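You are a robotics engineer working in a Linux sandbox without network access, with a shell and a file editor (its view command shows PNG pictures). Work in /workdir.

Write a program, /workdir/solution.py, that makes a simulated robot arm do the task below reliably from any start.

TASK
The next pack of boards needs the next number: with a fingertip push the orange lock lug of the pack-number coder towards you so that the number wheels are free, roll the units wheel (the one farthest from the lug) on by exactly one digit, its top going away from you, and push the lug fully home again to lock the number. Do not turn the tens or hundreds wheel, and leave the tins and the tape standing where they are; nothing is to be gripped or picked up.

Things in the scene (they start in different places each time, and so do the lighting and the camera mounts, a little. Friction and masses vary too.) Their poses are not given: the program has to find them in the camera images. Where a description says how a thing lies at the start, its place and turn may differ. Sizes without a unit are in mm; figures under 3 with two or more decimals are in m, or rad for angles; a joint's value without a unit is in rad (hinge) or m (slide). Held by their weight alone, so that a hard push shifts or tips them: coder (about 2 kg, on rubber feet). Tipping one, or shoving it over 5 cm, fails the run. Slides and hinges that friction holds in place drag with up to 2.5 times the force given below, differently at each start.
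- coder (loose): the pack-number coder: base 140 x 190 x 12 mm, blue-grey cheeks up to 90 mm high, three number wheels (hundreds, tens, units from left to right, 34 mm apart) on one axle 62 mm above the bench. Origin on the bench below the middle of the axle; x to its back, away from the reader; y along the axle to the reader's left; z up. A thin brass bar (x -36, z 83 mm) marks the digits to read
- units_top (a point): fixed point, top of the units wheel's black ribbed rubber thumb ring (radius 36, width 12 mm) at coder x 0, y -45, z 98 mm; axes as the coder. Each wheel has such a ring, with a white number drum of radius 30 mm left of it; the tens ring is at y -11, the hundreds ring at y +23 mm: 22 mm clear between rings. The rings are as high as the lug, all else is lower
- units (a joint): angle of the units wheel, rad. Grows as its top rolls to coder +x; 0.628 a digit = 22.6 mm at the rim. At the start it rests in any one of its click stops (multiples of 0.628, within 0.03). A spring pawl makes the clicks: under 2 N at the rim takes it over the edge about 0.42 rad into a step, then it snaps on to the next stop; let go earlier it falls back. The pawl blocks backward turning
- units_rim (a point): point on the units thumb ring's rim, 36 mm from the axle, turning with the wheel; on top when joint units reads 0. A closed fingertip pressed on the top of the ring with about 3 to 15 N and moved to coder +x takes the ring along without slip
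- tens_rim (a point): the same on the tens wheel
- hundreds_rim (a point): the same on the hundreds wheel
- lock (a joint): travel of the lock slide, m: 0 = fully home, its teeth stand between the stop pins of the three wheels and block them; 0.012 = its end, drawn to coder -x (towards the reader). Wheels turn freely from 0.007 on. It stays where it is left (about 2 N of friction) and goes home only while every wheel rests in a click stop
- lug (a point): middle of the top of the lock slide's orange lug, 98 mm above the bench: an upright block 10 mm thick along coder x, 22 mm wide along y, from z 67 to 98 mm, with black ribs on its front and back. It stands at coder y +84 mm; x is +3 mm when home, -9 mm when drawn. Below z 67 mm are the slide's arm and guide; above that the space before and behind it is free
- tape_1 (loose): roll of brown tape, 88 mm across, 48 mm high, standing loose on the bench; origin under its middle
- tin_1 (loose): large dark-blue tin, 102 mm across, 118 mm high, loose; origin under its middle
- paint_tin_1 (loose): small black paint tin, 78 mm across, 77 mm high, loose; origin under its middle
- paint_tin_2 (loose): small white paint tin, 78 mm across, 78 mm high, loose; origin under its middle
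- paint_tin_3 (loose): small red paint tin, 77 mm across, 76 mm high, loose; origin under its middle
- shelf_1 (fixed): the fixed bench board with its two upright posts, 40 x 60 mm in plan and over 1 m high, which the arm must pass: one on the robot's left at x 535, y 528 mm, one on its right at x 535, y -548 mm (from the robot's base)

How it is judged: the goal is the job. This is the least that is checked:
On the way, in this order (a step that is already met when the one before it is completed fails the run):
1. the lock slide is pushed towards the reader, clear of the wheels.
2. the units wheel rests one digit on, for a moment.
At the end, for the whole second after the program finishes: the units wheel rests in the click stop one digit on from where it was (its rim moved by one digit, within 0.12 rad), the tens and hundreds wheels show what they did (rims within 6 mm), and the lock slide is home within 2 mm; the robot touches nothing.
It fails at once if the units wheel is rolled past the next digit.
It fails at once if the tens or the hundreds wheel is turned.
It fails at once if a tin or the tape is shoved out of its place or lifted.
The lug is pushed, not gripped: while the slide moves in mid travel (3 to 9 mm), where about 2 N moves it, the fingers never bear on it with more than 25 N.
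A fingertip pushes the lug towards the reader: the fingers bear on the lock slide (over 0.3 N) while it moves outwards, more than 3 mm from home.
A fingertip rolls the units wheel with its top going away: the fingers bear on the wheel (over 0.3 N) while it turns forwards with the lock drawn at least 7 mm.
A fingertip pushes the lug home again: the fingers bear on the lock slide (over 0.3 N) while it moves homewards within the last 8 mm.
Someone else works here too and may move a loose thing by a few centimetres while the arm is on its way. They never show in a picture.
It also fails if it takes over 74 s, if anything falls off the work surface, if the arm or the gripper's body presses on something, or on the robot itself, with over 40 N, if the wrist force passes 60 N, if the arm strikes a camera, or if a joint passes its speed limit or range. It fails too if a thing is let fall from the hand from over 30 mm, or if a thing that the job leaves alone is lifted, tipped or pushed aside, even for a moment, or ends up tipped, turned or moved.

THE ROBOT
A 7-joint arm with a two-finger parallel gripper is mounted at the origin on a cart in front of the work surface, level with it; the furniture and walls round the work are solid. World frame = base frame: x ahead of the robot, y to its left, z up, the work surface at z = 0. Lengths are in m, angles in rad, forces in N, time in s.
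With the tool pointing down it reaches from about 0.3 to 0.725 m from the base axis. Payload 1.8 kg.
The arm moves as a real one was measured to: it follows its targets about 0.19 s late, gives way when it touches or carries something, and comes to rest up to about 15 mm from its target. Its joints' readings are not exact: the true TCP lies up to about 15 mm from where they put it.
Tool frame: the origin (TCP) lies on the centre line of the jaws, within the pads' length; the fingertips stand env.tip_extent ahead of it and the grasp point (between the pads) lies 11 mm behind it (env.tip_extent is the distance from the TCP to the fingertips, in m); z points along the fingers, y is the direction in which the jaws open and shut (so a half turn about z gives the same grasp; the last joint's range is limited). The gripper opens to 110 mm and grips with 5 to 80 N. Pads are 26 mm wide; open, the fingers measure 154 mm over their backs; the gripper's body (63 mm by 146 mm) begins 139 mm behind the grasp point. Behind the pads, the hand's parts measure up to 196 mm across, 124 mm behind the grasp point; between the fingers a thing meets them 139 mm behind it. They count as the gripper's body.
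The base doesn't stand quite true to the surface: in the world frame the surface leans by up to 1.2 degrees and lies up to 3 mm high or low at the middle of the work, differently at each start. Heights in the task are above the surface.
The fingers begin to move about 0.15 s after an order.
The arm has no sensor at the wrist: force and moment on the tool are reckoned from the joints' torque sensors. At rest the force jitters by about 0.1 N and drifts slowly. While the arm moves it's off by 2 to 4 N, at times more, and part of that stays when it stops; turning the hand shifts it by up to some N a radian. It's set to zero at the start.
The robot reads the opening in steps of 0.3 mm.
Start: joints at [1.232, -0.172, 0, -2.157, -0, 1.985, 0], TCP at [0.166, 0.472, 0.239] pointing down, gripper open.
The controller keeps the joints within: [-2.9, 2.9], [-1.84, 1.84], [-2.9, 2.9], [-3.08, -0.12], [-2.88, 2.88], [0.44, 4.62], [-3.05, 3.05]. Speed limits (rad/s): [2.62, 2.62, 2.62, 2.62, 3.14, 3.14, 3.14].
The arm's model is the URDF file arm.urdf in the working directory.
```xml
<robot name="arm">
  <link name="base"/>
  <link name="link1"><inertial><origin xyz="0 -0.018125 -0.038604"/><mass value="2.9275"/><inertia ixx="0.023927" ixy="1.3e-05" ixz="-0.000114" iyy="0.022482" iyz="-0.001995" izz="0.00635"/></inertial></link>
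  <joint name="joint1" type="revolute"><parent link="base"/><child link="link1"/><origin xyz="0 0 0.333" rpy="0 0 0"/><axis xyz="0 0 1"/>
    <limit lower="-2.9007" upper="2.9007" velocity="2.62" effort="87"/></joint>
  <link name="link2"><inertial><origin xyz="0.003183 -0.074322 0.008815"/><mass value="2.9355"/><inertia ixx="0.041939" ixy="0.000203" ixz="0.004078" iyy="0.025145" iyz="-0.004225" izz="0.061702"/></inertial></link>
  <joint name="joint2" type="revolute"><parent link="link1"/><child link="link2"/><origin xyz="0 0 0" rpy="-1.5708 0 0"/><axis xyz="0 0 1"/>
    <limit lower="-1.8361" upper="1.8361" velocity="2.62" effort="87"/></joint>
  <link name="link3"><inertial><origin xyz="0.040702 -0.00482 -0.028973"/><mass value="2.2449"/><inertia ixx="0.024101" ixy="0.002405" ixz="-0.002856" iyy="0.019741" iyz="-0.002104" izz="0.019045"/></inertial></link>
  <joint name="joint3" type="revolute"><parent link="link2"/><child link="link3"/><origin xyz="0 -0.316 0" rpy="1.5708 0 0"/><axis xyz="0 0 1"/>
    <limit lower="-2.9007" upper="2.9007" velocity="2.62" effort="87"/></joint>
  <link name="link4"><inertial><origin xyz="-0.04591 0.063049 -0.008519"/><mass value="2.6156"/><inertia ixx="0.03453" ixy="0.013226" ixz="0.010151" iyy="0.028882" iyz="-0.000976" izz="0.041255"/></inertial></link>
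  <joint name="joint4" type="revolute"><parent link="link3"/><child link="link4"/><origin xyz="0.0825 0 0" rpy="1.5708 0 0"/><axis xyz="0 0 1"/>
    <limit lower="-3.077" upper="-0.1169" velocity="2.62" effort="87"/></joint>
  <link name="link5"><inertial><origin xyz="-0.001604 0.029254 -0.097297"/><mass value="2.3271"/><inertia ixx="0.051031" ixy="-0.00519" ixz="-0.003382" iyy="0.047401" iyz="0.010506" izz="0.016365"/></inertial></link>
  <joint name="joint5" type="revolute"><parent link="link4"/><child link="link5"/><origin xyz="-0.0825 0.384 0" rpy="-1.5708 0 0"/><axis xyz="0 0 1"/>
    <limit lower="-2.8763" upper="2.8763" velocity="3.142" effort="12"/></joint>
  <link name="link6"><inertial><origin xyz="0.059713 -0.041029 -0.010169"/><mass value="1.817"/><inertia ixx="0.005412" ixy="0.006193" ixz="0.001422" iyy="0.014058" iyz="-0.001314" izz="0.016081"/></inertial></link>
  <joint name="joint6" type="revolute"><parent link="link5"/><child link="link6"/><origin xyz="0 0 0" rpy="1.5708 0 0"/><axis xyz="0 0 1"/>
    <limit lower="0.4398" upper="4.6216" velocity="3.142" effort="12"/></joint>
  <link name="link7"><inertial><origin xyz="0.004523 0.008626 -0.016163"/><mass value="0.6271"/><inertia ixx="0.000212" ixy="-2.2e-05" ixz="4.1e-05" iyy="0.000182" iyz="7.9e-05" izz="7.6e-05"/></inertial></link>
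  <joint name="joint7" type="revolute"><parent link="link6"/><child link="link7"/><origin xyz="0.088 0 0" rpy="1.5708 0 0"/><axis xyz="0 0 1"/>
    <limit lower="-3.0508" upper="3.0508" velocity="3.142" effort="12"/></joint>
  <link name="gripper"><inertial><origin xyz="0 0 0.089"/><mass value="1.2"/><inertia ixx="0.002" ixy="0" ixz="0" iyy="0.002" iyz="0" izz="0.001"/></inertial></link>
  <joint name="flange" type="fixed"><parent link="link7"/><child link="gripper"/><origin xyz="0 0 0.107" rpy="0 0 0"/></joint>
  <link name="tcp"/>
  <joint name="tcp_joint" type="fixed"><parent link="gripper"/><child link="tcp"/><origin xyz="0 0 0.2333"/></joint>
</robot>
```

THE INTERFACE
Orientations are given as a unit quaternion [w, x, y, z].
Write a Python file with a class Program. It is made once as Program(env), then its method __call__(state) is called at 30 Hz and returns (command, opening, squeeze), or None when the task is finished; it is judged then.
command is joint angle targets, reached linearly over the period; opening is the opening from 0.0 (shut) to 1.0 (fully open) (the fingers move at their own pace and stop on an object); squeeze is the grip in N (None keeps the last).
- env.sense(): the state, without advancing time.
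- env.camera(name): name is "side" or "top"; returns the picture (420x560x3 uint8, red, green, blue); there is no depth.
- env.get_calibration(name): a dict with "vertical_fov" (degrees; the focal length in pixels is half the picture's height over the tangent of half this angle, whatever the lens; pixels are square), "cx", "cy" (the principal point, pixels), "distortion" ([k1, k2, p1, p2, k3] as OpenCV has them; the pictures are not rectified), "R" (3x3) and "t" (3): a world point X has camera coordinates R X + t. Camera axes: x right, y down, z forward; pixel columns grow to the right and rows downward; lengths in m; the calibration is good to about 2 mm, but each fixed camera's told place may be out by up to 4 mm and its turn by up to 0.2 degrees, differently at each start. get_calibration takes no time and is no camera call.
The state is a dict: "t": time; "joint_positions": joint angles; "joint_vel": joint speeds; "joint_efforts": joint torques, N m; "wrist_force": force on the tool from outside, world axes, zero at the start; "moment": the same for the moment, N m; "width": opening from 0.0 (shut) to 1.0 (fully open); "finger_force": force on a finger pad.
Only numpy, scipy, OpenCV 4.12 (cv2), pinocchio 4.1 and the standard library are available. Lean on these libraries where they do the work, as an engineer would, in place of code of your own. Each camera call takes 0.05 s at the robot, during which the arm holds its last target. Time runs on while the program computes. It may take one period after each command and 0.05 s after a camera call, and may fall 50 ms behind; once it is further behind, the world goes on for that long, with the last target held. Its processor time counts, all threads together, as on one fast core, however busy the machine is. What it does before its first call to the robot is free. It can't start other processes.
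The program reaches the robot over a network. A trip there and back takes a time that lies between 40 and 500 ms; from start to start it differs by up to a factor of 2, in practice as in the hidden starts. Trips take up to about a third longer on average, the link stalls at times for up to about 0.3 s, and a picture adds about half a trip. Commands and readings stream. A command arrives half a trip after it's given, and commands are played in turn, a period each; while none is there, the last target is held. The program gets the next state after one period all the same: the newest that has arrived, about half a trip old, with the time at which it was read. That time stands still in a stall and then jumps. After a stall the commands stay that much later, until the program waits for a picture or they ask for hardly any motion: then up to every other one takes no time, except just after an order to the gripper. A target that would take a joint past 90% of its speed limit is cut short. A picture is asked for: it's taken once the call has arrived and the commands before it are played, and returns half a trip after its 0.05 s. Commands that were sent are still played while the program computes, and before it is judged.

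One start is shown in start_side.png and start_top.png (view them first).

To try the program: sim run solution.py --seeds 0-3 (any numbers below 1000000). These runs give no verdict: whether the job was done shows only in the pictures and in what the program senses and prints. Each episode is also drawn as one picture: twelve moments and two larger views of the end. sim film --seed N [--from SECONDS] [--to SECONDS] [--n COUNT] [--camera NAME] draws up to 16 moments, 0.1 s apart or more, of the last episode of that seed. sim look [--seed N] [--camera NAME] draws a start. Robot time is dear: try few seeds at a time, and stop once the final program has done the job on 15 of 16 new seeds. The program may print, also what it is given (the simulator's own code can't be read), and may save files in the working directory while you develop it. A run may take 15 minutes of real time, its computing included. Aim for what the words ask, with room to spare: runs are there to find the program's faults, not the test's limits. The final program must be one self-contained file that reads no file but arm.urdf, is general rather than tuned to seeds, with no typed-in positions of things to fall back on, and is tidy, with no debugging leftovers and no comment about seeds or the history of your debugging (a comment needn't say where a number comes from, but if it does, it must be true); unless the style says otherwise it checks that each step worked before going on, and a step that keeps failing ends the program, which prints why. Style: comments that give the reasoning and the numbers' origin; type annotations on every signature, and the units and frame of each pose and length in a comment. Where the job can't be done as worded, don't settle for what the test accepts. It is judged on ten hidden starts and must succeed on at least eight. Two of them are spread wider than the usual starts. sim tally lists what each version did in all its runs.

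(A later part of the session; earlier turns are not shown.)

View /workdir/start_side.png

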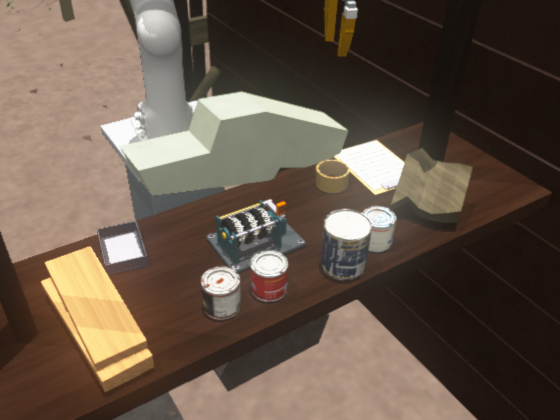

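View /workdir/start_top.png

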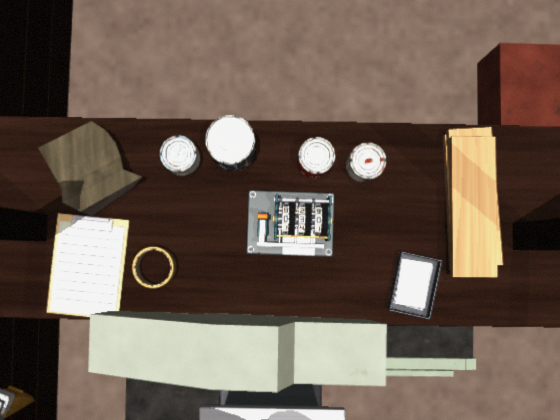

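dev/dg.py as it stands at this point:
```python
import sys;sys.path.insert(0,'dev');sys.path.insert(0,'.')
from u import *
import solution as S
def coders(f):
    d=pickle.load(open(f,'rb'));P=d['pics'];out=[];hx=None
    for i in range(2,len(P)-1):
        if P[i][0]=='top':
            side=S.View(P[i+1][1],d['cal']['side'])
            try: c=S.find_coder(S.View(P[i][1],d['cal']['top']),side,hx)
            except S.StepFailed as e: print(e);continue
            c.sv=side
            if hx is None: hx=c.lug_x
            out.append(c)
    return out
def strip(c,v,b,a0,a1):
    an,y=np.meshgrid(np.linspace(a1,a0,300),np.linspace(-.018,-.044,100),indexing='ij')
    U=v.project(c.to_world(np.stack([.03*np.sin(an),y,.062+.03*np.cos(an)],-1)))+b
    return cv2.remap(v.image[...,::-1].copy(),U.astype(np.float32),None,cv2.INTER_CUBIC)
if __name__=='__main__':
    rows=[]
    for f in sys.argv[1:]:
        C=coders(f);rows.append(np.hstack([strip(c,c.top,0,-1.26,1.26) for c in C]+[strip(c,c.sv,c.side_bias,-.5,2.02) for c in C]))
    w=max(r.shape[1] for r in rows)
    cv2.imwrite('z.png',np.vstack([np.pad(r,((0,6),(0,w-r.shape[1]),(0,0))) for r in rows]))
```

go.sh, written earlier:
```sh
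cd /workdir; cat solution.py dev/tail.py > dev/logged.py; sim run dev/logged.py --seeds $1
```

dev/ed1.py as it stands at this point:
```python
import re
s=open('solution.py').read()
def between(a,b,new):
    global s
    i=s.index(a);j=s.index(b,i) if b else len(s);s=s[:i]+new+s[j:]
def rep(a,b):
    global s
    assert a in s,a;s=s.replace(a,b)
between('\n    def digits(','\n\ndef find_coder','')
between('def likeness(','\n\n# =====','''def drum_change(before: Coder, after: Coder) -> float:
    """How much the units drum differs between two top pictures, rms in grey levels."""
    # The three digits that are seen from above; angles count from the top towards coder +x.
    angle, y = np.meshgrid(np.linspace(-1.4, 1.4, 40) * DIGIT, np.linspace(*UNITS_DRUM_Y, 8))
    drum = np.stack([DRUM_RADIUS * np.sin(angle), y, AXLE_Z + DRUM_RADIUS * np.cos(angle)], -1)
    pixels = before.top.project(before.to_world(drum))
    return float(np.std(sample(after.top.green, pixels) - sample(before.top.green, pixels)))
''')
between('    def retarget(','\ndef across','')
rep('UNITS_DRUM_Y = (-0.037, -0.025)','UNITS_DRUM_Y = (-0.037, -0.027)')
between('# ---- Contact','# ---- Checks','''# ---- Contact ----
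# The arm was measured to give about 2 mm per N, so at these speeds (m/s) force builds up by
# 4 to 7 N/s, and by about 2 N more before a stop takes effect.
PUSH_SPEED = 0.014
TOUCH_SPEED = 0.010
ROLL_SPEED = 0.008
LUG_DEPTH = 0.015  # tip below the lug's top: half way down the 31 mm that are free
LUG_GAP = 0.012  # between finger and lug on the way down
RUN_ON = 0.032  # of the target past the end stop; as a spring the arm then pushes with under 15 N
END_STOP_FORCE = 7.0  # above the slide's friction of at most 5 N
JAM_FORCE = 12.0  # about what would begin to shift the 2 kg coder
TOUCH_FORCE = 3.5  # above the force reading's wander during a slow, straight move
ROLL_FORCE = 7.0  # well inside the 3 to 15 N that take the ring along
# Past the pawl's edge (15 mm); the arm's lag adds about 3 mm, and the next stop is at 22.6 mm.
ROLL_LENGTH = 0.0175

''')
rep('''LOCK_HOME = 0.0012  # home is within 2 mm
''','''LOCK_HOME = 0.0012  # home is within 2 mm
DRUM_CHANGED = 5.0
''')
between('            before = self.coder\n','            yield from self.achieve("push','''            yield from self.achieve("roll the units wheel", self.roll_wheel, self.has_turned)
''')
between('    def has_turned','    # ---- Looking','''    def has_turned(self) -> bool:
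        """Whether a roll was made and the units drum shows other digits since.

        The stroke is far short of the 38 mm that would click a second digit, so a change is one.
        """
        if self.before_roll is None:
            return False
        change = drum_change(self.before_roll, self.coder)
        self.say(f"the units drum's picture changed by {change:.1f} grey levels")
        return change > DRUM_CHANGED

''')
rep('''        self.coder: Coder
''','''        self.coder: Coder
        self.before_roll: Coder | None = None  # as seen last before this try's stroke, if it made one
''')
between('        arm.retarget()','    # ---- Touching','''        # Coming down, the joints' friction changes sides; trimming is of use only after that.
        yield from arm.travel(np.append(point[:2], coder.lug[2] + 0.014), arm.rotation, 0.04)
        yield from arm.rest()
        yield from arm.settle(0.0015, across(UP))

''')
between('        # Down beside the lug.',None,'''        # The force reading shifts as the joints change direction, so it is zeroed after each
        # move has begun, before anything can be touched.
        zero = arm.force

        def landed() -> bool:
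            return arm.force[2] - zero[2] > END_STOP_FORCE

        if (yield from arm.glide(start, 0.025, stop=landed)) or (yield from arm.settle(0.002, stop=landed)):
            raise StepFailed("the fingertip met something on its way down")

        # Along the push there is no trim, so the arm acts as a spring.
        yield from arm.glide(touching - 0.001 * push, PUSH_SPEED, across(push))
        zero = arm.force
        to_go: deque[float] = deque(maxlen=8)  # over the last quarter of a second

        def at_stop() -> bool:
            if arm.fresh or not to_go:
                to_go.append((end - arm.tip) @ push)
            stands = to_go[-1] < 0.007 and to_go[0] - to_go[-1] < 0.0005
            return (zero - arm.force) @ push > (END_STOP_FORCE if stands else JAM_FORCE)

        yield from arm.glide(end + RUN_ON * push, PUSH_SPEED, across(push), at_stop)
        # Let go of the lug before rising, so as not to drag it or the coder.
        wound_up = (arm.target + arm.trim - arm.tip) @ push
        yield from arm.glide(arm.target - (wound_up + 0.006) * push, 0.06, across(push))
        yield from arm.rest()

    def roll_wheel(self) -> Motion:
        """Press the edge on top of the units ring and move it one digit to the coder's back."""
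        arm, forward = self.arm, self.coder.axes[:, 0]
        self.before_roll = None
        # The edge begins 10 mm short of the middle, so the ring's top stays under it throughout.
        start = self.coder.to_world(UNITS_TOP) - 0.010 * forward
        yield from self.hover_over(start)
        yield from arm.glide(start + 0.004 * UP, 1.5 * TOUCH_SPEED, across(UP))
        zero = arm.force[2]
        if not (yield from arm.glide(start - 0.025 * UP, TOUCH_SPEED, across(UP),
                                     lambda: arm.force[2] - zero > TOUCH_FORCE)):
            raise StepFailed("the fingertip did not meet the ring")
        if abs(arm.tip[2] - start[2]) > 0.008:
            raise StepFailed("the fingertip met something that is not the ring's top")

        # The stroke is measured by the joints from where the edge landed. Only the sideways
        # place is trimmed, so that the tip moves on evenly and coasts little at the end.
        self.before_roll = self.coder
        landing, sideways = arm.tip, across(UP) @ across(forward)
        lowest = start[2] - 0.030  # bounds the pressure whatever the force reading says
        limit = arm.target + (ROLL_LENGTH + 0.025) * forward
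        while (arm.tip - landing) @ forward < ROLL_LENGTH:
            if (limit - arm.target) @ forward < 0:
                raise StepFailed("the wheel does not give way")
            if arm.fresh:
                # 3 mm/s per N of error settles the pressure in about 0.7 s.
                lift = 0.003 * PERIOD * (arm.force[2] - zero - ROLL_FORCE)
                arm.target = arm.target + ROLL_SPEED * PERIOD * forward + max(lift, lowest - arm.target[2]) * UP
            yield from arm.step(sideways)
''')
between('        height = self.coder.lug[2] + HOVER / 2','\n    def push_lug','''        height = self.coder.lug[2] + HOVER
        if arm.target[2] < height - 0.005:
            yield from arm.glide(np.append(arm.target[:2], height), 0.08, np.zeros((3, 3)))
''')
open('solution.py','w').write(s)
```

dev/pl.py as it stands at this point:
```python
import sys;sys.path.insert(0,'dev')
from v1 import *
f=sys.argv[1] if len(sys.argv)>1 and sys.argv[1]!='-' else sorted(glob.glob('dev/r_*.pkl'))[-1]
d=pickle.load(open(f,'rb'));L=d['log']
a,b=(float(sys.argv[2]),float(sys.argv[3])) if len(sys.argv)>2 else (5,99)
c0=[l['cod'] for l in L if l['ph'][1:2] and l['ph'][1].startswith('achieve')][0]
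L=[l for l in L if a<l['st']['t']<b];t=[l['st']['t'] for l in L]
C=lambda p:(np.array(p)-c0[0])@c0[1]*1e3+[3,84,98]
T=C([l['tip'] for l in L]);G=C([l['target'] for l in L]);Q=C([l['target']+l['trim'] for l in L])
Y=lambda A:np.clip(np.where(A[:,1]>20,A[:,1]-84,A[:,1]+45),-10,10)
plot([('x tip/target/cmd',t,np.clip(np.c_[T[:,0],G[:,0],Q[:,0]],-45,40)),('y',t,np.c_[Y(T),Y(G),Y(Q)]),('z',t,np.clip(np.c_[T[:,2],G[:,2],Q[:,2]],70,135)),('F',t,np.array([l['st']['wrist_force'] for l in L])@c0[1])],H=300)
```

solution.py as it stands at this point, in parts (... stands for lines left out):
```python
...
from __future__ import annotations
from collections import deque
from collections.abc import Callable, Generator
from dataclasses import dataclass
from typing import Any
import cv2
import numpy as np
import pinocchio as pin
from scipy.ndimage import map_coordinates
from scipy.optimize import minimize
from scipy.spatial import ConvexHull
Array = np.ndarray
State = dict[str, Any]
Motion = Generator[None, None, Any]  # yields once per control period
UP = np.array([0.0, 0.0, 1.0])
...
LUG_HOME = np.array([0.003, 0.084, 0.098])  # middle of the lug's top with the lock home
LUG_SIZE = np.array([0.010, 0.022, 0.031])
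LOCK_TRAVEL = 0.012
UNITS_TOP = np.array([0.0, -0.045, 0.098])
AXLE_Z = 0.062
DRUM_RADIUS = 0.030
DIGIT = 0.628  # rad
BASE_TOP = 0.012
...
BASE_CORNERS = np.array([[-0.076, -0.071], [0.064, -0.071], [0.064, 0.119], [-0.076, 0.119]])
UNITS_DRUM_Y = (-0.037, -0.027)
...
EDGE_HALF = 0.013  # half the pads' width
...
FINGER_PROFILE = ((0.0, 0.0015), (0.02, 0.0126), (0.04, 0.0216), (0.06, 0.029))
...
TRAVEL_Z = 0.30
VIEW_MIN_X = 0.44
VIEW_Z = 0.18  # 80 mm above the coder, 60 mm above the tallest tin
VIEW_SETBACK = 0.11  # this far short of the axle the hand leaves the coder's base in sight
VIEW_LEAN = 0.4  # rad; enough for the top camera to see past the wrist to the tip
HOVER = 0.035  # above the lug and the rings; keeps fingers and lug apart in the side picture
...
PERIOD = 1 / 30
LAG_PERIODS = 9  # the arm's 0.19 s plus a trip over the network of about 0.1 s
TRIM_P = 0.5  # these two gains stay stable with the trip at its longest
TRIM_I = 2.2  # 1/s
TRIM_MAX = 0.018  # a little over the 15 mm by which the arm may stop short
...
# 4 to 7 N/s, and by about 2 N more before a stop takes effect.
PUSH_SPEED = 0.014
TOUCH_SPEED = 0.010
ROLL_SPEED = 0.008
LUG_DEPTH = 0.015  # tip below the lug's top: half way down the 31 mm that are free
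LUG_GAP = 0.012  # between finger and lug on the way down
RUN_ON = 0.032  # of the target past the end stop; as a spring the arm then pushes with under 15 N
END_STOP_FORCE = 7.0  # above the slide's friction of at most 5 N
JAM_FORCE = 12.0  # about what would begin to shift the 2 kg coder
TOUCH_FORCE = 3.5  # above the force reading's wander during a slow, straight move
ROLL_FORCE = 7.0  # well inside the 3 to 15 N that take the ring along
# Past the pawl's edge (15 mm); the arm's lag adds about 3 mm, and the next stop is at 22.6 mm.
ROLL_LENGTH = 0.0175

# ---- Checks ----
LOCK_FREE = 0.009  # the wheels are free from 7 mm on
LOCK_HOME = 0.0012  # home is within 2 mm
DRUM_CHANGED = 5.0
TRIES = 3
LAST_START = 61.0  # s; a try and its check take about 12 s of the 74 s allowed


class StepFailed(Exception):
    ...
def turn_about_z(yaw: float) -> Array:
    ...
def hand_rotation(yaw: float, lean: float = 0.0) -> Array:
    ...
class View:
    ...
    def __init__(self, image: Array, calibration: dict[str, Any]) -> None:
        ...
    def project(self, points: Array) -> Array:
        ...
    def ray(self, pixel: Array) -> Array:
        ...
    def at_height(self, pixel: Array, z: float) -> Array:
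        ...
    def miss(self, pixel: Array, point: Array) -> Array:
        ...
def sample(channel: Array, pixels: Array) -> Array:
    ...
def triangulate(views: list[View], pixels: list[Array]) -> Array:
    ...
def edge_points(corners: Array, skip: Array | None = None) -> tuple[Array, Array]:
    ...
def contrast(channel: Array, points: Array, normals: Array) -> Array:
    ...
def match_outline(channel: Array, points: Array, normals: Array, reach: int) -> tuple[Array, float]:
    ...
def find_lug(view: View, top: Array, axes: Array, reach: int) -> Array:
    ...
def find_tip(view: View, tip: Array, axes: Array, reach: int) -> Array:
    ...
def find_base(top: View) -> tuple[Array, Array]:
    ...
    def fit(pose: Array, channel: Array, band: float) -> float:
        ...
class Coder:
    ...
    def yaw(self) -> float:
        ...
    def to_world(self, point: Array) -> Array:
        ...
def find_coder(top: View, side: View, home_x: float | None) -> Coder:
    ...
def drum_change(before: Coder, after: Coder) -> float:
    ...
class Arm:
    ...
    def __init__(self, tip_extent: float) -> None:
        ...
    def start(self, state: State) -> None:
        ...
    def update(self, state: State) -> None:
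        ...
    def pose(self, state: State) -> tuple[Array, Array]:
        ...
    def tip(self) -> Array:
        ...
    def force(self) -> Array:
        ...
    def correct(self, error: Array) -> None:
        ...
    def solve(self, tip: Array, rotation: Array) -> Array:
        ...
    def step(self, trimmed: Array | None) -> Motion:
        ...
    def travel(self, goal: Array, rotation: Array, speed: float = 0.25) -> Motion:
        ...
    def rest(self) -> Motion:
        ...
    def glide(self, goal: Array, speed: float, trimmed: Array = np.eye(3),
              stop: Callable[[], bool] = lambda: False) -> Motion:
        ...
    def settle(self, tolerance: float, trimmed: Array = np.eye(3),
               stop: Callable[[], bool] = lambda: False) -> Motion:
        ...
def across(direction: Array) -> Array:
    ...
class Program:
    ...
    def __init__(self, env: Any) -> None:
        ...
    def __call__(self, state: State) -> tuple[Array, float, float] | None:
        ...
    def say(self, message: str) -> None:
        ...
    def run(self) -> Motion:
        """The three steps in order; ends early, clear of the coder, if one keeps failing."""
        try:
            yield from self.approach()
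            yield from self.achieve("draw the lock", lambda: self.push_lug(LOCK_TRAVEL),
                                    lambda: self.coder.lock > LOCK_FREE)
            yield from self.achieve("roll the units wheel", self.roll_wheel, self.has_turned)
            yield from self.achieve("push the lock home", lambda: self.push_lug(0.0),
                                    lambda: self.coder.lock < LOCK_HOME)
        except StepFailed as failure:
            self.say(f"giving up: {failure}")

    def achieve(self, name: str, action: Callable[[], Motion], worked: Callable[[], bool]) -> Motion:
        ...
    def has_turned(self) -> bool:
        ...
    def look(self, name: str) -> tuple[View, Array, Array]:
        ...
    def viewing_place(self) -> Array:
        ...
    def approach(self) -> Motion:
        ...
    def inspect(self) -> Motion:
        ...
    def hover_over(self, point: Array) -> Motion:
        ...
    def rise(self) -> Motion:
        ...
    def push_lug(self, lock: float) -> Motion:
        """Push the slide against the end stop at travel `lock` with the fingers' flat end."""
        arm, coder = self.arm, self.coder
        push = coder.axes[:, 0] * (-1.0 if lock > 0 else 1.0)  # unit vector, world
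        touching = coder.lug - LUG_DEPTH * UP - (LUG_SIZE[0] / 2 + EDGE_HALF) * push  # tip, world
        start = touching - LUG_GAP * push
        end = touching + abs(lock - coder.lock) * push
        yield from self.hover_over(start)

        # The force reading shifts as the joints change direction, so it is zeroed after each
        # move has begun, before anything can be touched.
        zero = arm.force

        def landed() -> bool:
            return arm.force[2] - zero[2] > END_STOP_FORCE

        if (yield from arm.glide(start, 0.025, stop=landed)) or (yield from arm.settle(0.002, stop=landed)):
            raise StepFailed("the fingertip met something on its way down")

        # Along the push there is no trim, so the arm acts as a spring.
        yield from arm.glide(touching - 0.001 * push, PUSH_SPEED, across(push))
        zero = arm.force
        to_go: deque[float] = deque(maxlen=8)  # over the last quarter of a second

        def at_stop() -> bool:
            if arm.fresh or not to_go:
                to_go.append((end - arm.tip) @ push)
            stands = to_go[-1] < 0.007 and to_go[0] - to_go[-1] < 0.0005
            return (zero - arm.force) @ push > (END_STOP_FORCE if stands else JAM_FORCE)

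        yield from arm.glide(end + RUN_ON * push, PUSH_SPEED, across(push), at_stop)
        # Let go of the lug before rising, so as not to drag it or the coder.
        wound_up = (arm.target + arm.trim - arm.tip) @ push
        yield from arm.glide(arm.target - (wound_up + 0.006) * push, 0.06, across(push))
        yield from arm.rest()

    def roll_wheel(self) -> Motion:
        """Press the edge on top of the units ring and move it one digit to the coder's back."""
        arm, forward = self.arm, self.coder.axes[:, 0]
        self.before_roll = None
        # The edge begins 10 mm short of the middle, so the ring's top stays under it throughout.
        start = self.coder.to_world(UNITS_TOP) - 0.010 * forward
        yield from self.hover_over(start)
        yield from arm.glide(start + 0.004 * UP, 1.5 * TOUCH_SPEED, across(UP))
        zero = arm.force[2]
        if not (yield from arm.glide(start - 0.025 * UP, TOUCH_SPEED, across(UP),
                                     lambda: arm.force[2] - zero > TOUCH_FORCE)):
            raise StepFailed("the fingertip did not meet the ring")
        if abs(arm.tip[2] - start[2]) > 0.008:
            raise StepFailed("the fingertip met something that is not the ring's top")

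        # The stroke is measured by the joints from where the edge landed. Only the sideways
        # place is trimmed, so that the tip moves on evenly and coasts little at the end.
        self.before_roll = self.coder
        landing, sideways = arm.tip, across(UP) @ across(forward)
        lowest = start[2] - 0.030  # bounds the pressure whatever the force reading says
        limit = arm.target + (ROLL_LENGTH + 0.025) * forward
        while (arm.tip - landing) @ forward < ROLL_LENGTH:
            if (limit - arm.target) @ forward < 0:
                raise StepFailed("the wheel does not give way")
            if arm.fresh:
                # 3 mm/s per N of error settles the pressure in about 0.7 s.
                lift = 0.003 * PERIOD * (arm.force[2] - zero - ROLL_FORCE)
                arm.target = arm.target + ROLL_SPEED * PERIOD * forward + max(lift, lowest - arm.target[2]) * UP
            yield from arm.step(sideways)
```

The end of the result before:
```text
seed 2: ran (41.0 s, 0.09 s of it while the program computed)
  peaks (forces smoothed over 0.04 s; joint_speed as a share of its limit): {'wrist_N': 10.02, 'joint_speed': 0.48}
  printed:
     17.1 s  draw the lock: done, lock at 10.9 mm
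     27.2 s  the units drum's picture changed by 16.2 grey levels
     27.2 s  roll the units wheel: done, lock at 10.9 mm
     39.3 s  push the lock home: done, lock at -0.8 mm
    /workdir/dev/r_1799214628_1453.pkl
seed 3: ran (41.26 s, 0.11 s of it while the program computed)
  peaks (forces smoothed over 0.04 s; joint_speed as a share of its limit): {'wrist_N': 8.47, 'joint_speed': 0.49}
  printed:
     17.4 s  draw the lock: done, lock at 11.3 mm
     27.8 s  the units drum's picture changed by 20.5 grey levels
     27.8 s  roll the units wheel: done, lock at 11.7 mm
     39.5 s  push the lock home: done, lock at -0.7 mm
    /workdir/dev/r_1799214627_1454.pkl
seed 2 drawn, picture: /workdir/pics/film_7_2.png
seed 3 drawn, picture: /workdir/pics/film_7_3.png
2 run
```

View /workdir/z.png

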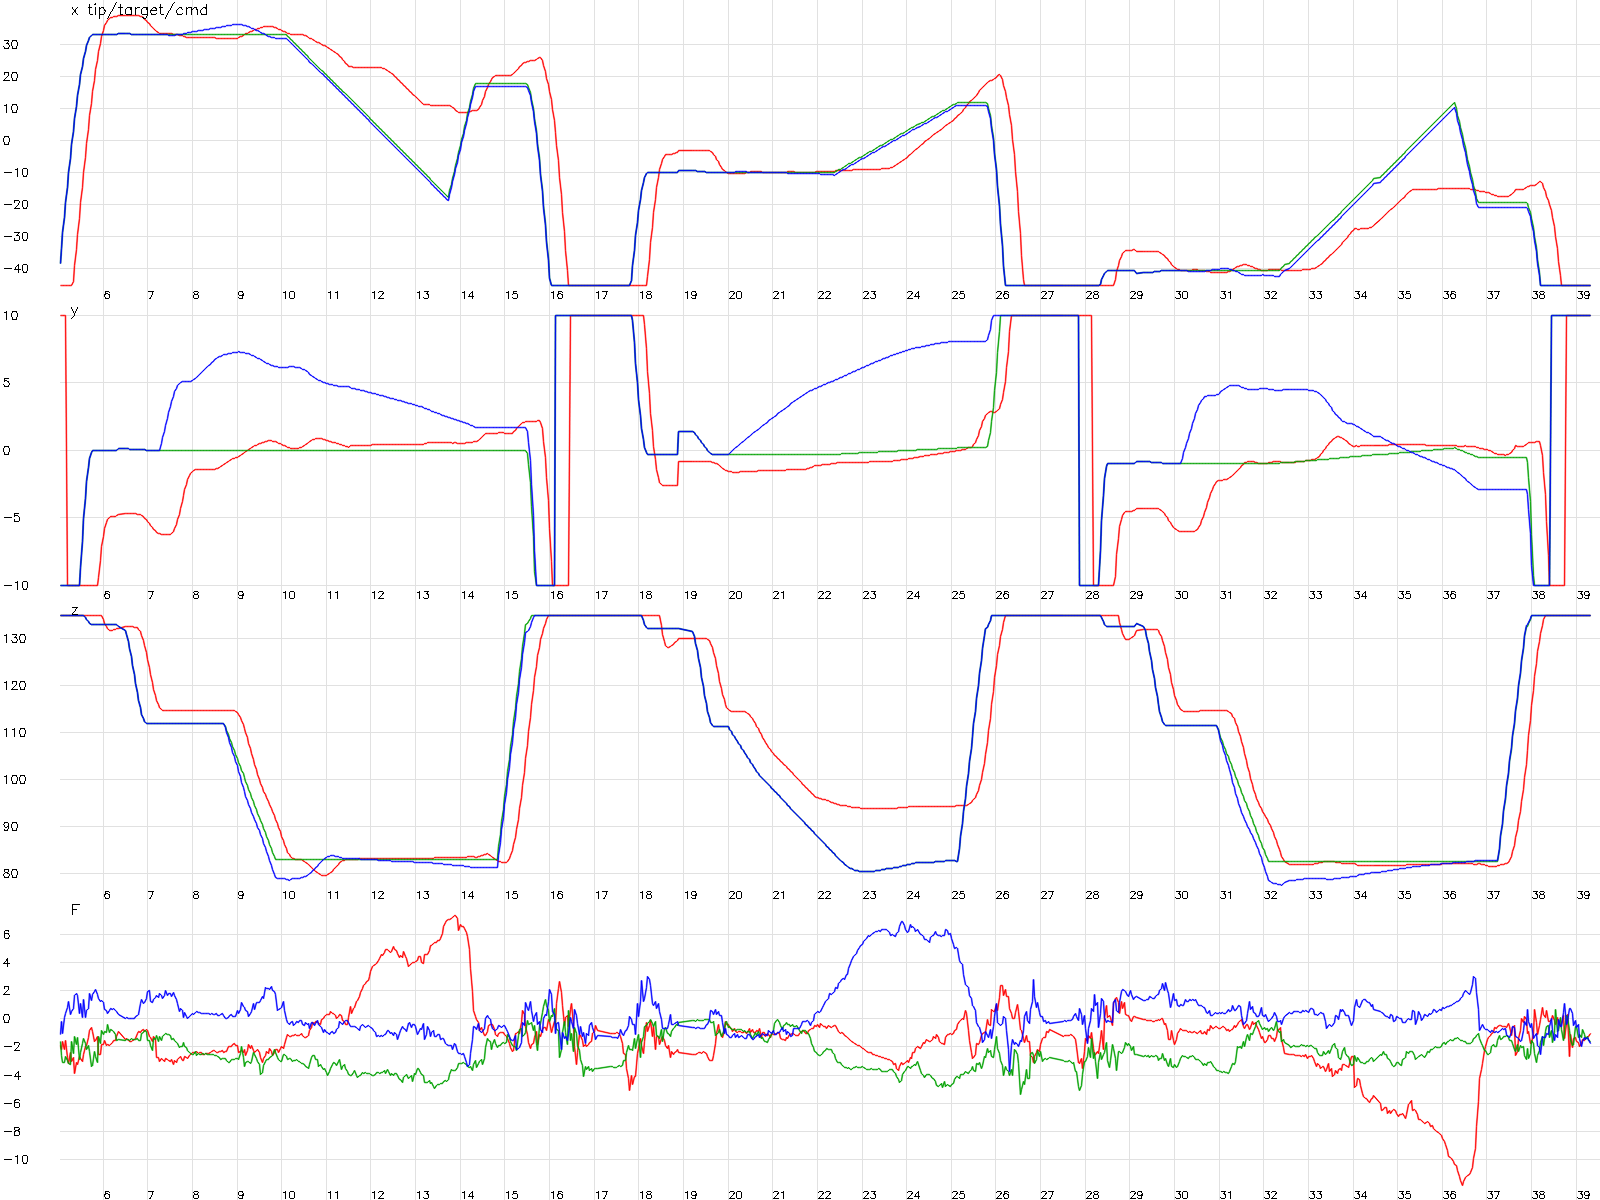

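```bash
cd /workdir; cat > dev/ed2.py <<'E'
exec(open('dev/ed1.py').read().split("between('\\n    def digits(")[0])
between('        to_go: deque','        yield from arm.glide(end + RUN_ON','''        # After a full stroke, standing still near the end shows the stop. On a short one it
        # might be the slide's friction, so there the force has to rule that out.
        least = -np.inf if (end - touching) @ push > LOCK_FREE else END_STOP_FORCE
        moved_tip, moved_target = arm.tip, arm.history[0]  # both when the tip last advanced

        def at_stop() -> bool:
            nonlocal moved_tip, moved_target
            if (arm.tip - moved_tip) @ push > 0.0005:
                moved_tip, moved_target = arm.tip, arm.history[0]
            stands = (arm.history[0] - moved_target) @ push > STANDING and (end - arm.tip) @ push < 0.006
            return (zero - arm.force) @ push > (least if stands else JAM_FORCE)

''')
rep('(wound_up + 0.006) * push, 0.06','(wound_up + LUG_GAP) * push, 0.08')
rep('END_STOP_FORCE = 7.0','STANDING = 0.003  # the target goes this far on (1.5 N) and the tip does not follow\nEND_STOP_FORCE = 7.0')
rep('start[2]) > 0.008','start[2]) > 0.010')
rep('LOCK_HOME = 0.0012  # home is within 2 mm','LOCK_HOME = 0.0008  # home is within 2 mm; readings count from the start, which may be 1 mm out')
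s+='''        # Lifting makes the tip drift forward, so the target's lead is taken back as it lifts.
        lead = (arm.target - arm.tip) @ forward
        clear = np.append(arm.target[:2], arm.tip[2] + 0.005) - (lead + 0.002) * forward
        yield from arm.glide(clear, 0.1, np.zeros((3, 3)))
'''
open('solution.py','w').write(s)
E
python3 dev/ed2.py
cat > dev/sm.py <<'E'
import sys;sys.path.insert(0,'dev');sys.path.insert(0,'.')
from dg import *
np.set_printoptions(precision=1,suppress=True,linewidth=160)
rows=[]
for f in sorted(glob.glob('dev/r_*.pkl'))[-int(sys.argv[1]):]:
    d=pickle.load(open(f,'rb'));L=d['log'];print(f,'end',round(L[-1]['st']['t'],1))
    prev=None
    for l in L:
        c=l['cod']
        if c is not None and (prev is None or c[0] is not prev[0] and np.any(c[0]!=prev[0]) or np.any(l['off']!=po)):
            o=c[0]+c[1]@[-.003+c[2],-.084,0]
            print('  t %.1f'%l['st']['t'],o*1e3,'yaw %.1f lock %.1f lugx %.1f'%(np.degrees(np.arctan2(c[1][1,0],c[1][0,0])),c[2]*1e3,c[3]*1e3),'off',l['off']*1e3,c[4])
        prev=c;po=l['off']
    R=[i for i,l in enumerate(L) if any(p.startswith('roll_wheel') for p in l['ph']) and l['ph'][-2].startswith('roll_wheel') and l['ph'][-1].startswith('step')]
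    if R:
        c=L[R[0]]['cod'];C=lambda p:(p-c[0])@c[1]*1e3+[3-c[2]*1e3,84,98]
        z=L[R[-1]]['tip'][2];j=next(i for i in range(R[-1],len(L)) if L[i]['tip'][2]>z+.002)
        print('  roll land',C(L[R[0]]['tip']),'trig',C(L[R[-1]]['tip']),'off',C(L[j]['tip']),'stroke %.1f'%(C(L[j]['tip'])-C(L[R[0]]['tip']))[0])
    Cs=coders(f);print('  drum',[round(S.drum_change(a,b),1) for a,b in zip(Cs,Cs[1:])])
    o=[]
    for c in (Cs[0],Cs[-1]):
        an,y=np.meshgrid(np.linspace(1.1,-1.1,200),np.linspace(.10,-.044,400),indexing='ij')
        U=c.top.project(c.to_world(np.stack([.03*np.sin(an),y,.062+.03*np.cos(an)],-1)))
        a=cv2.remap(c.top.image[...,::-1].copy(),U.astype(np.float32),None,cv2.INTER_CUBIC);o.append((255*(a/255.)**2).astype(np.uint8))
    r=np.vstack(o);cv2.putText(r,f[-8:-4],(5,20),0,.6,(0,255,0));rows.append(np.pad(r,((0,8),(0,4),(0,0)),constant_values=200))
while len(rows)%4: rows.append(rows[0]*0)
cv2.imwrite('z2.png',np.vstack([np.hstack(rows[i:i+4]) for i in range(0,len(rows),4)]))
E
bash dev/go.sh 4-7; python3 dev/sm.py 6; python3 dev/pl.py
```

View /workdir/z.png

View /workdir/z2.png

```text
seed 4: ran (40.25 s, 0.08 s of it while the program computed)
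  peaks (forces smoothed over 0.04 s; joint_speed as a share of its limit): {'wrist_N': 7.69, 'joint_speed': 0.5}
  printed:
     16.3 s  draw the lock: done, lock at 10.8 mm
     27.2 s  the units drum's picture changed by 20.1 grey levels
     27.2 s  roll the units wheel: done, lock at 10.8 mm
     38.6 s  push the lock home: done, lock at -0.8 mm
    /workdir/dev/r_1799214734_1517.pkl
seed 5: ran (39.38 s, 0.15 s of it while the program computed)
  peaks (forces smoothed over 0.04 s; joint_speed as a share of its limit): {'wrist_N': 8.37, 'joint_speed': 0.5}
  printed:
     16.4 s  draw the lock: done, lock at 12.6 mm
     26.8 s  the units drum's picture changed by 19.8 grey levels
     26.8 s  roll the units wheel: done, lock at 12.4 mm
     37.7 s  push the lock home: done, lock at -0.2 mm
    /workdir/dev/r_1799214733_1518.pkl
seed 6: ran (38.57 s, 0.08 s of it while the program computed)
  peaks (forces smoothed over 0.04 s; joint_speed as a share of its limit): {'wrist_N': 6.76, 'joint_speed': 0.49}
  printed:
     15.4 s  draw the lock: done, lock at 12.7 mm
     24.3 s  the units drum's picture changed by 30.7 grey levels
     24.3 s  roll the units wheel: done, lock at 12.7 mm
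     36.9 s  push the lock home: done, lock at -1.5 mm
    /workdir/dev/r_1799214737_1519.pkl
seed 7: ran (37.03 s, 0.24 s of it while the program computed)
  peaks (forces smoothed over 0.04 s; joint_speed as a share of its limit): {'wrist_N': 6.99, 'joint_speed': 0.5}
  printed:
     15.7 s  draw the lock: done, lock at 12.6 mm
     25.7 s  the units drum's picture changed by 28.7 grey levels
     25.7 s  roll the units wheel: done, lock at 12.6 mm
     35.4 s  push the lock home: done, lock at -1.0 mm
    /workdir/dev/r_1799214736_1520.pkl
seed 4 drawn, picture: /workdir/pics/film_11_4.png
seed 5 drawn, picture: /workdir/pics/film_11_5.png
seed 6 drawn, picture: /workdir/pics/film_11_6.png
seed 7 drawn, picture: /workdir/pics/film_11_7.png
4 run
dev/r_1799214627_1454.pkl end 39.5
  t 0.0 [ 491.4 -135.    93.7] yaw -6.9 lock 0.0 lugx 0.3 off [0. 0. 0.] [2.2 0. ]
  t 4.7 [ 490.9 -135.    93.9] yaw -7.3 lock 0.0 lugx -0.4 off [-3.4  0.9 -4.1] [2.2 0. ]
  t 6.7 [ 490.9 -135.    93.9] yaw -7.3 lock 0.0 lugx -0.4 off [-3.5 -0.8 -5. ] [2.2 0. ]
  t 17.4 [ 482.  -134.1   93.3] yaw -4.5 lock 11.3 lugx -11.7 off [-3.4  0.9 -3.9] [2.1 0. ]
  t 19.0 [ 482.  -134.1   93.3] yaw -4.5 lock 11.3 lugx -11.7 off [-3.3  1.2 -3.8] [2.1 0. ]
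  t 27.8 [ 481.9 -134.3   93.3] yaw -4.8 lock 11.7 lugx -12.1 off [-3.5  0.9 -3.9] [2.2 0. ]
  t 29.5 [ 481.9 -134.3   93.3] yaw -4.8 lock 11.7 lugx -12.1 off [-4.9 -0.9 -3.4] [2.2 0. ]
  t 39.5 [ 481.6 -134.8   93.7] yaw -4.6 lock -0.7 lugx 0.3 off [-3.4  0.4 -3.9] [2.7 0.1]
  roll land [ -9.9 -45.1  95.9] trig [  7.1 -45.2  96.1] off [ 13.5 -45.7  98.2] stroke 23.4
  drum [51.3, 20.5, 1.3]
dev/r_1799214628_1453.pkl end 39.3
  t 0.0 [543.8   1.6  98.1] yaw -7.5 lock 0.0 lugx 2.7 off [0. 0. 0.] [-0.3  0. ]
  t 4.1 [543.8   1.6  98.1] yaw -7.5 lock 0.0 lugx 2.7 off [-1.7  2.1 -5.6] [-0.3  0. ]
  t 6.3 [543.8   1.6  98.1] yaw -7.5 lock 0.0 lugx 2.7 off [-1.3  2.1 -5.9] [-0.3  0. ]
  t 17.1 [542.9   1.6  97.2] yaw -6.3 lock 10.9 lugx -8.2 off [-1.5  2.3 -5.7] [-0.4  0. ]
  t 18.9 [542.9   1.6  97.2] yaw -6.3 lock 10.9 lugx -8.2 off [-0.7  4.  -5.5] [-0.4  0. ]
  t 27.2 [542.9   1.6  97.5] yaw -6.3 lock 10.9 lugx -8.2 off [-1.6  2.3 -5.5] [-0.4  0. ]
  t 29.1 [542.9   1.6  97.5] yaw -6.3 lock 10.9 lugx -8.2 off [-2.3  2.5 -4.5] [-0.4  0. ]
  t 39.3 [542.8   1.7  98.1] yaw -6.3 lock -0.8 lugx 3.5 off [-1.7  2.1 -5.9] [-0.2  0. ]
  roll land [ -9.5 -45.7  95.7] trig [  7.6 -45.1  95.2] off [ 14.2 -44.5  97.7] stroke 23.7
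  drum [14.6, 16.2, 1.7]
dev/r_1799214733_1518.pkl end 37.7
  t 0.0 [502.8 -80.   99.8] yaw -7.8 lock 0.0 lugx 3.0 off [0. 0. 0.] [-0.9  0. ]
  t 4.4 [503.3 -80.2  99.8] yaw -7.4 lock 0.0 lugx 2.3 off [-5.6  3.5 -1.9] [-0.8  0. ]
  t 6.4 [503.3 -80.2  99.8] yaw -7.4 lock 0.0 lugx 2.3 off [-5.9  2.3 -2.6] [-0.8  0. ]
  t 16.4 [503.6 -79.7  99.6] yaw -8.2 lock 12.6 lugx -10.3 off [-5.3  3.7 -2.1] [-1.   0.1]
  t 18.1 [503.6 -79.7  99.6] yaw -8.2 lock 12.6 lugx -10.3 off [-5.2  3.8 -2.2] [-1.   0.1]
  t 26.8 [503.4 -79.7  99.8] yaw -8.3 lock 12.4 lugx -10.1 off [-5.2  3.7 -2.1] [-1.   0.1]
  t 28.5 [503.4 -79.7  99.8] yaw -8.3 lock 12.4 lugx -10.1 off [-6.8  2.5 -1. ] [-1.   0.1]
  t 37.7 [503.1 -80.1  99.8] yaw -7.9 lock -0.2 lugx 2.5 off [-5.5  3.2 -2.3] [-0.7  0. ]
  roll land [ -9.5 -45.2  94.3] trig [  7.4 -45.3  93.6] off [ 12.3 -45.3  95.7] stroke 21.8
  drum [1.3, 19.8, 1.5]
dev/r_1799214734_1517.pkl end 38.6
  t 0.0 [ 547.1 -114.2   98.2] yaw -13.2 lock 0.0 lugx 3.3 off [0. 0. 0.] [-0.8 -0. ]
  t 4.6 [ 547.  -114.1   98.2] yaw -13.2 lock 0.0 lugx 3.1 off [-8.4  4.7 -7.1] [-0.8 -0. ]
  t 6.9 [ 547.  -114.1   98.2] yaw -13.2 lock 0.0 lugx 3.1 off [-7.8  2.8 -9. ] [-0.8 -0. ]
  t 16.3 [ 546.9 -114.3   98.8] yaw -13.2 lock 10.8 lugx -7.7 off [-8.2  4.7 -7.4] [-0.9 -0. ]
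  t 18.1 [ 546.9 -114.3   98.8] yaw -13.2 lock 10.8 lugx -7.7 off [-7.1  3.5 -9.2] [-0.9 -0. ]
  t 27.2 [ 547.  -114.3   98.8] yaw -13.3 lock 10.8 lugx -7.7 off [-8.2  4.7 -7.2] [-0.9 -0. ]
  t 29.1 [ 547.  -114.3   98.8] yaw -13.3 lock 10.8 lugx -7.7 off [-8.7  2.7 -8. ] [-0.9 -0. ]
  t 38.6 [ 547.1 -114.1   98.2] yaw -13.2 lock -0.8 lugx 3.9 off [-8.   4.8 -6.8] [-0.9 -0. ]
  roll land [ -9.9 -45.   95.1] trig [  7.4 -45.5  95.1] off [ 12.4 -45.5  97.7] stroke 22.3
  drum [0.9, 20.1, 0.8]
dev/r_1799214736_1520.pkl end 35.4
  t 0.0 [498.2  10.  102.2] yaw 9.3 lock 0.0 lugx 1.8 off [0. 0. 0.] [-0.9  0. ]
  t 4.1 [498.    9.8 102.2] yaw 9.1 lock 0.0 lugx 0.4 off [-3.1  0.7 -2.9] [-0.9  0. ]
  t 6.0 [498.    9.8 102.2] yaw 9.1 lock 0.0 lugx 0.4 off [-4.1  0.7 -1.8] [-0.9  0. ]
  t 15.7 [498.1   9.9 102.2] yaw 9.1 lock 12.6 lugx -12.2 off [-3.3  1.3 -3.4] [-0.9  0. ]
  t 17.5 [498.1   9.9 102.2] yaw 9.1 lock 12.6 lugx -12.2 off [-4.   3.  -1.3] [-0.9  0. ]
  t 25.7 [498.1   9.8 102.2] yaw 9.0 lock 12.6 lugx -12.2 off [-3.3  1.1 -3. ] [-0.9  0. ]
  t 27.4 [498.1   9.8 102.2] yaw 9.0 lock 12.6 lugx -12.2 off [-4.6  0.8 -1.7] [-0.9  0. ]
  t 35.4 [497.    9.7 102.1] yaw 9.4 lock -1.0 lugx 1.4 off [-3.5  1.2 -3.6] [-0.8  0. ]
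  roll land [ -9.5 -45.1  96.4] trig [  7.8 -45.4  95.1] off [ 12.6 -45.6  97.4] stroke 22.2
  drum [10.1, 28.7, 0.7]
dev/r_1799214737_1519.pkl end 36.9
  t 0.0 [482.1  15.8 101. ] yaw 0.2 lock 0.0 lugx 4.1 off [0. 0. 0.] [ 3.  -0.2]
  t 4.0 [481.8  15.9 101. ] yaw -0.1 lock 0.0 lugx 2.6 off [-5.1 -0.8 -5. ] [ 3.  -0.2]
  t 5.8 [481.8  15.9 101. ] yaw -0.1 lock 0.0 lugx 2.6 off [-5.5 -0.7 -4.5] [ 3.  -0.2]
  t 15.4 [482.8  15.8 100.8] yaw 0.4 lock 12.7 lugx -10.1 off [-4.6 -0.4 -5.2] [ 2.9 -0.2]
  t 17.0 [482.8  15.8 100.8] yaw 0.4 lock 12.7 lugx -10.1 off [-4.8  1.4 -3.7] [ 2.9 -0.2]
  t 24.3 [482.8  15.7 100.8] yaw 0.4 lock 12.7 lugx -10.1 off [-4.5 -0.7 -4.7] [ 2.9 -0.2]
  t 26.0 [482.8  15.7 100.8] yaw 0.4 lock 12.7 lugx -10.1 off [-5.4 -1.1 -3.9] [ 2.9 -0.2]
  t 36.9 [480.7  15.8 101. ] yaw 0.3 lock -1.5 lugx 4.1 off [-1.6  1.5 -4.4] [ 3.  -0.2]
  roll land [ -9.6 -45.6  99.1] trig [  7.4 -45.4  97.6] off [ 13.7 -44.9 100.1] stroke 23.3
no orange lug in the top picture
no orange lug in the top picture
  drum [0.8, 30.7, 0.8]
```

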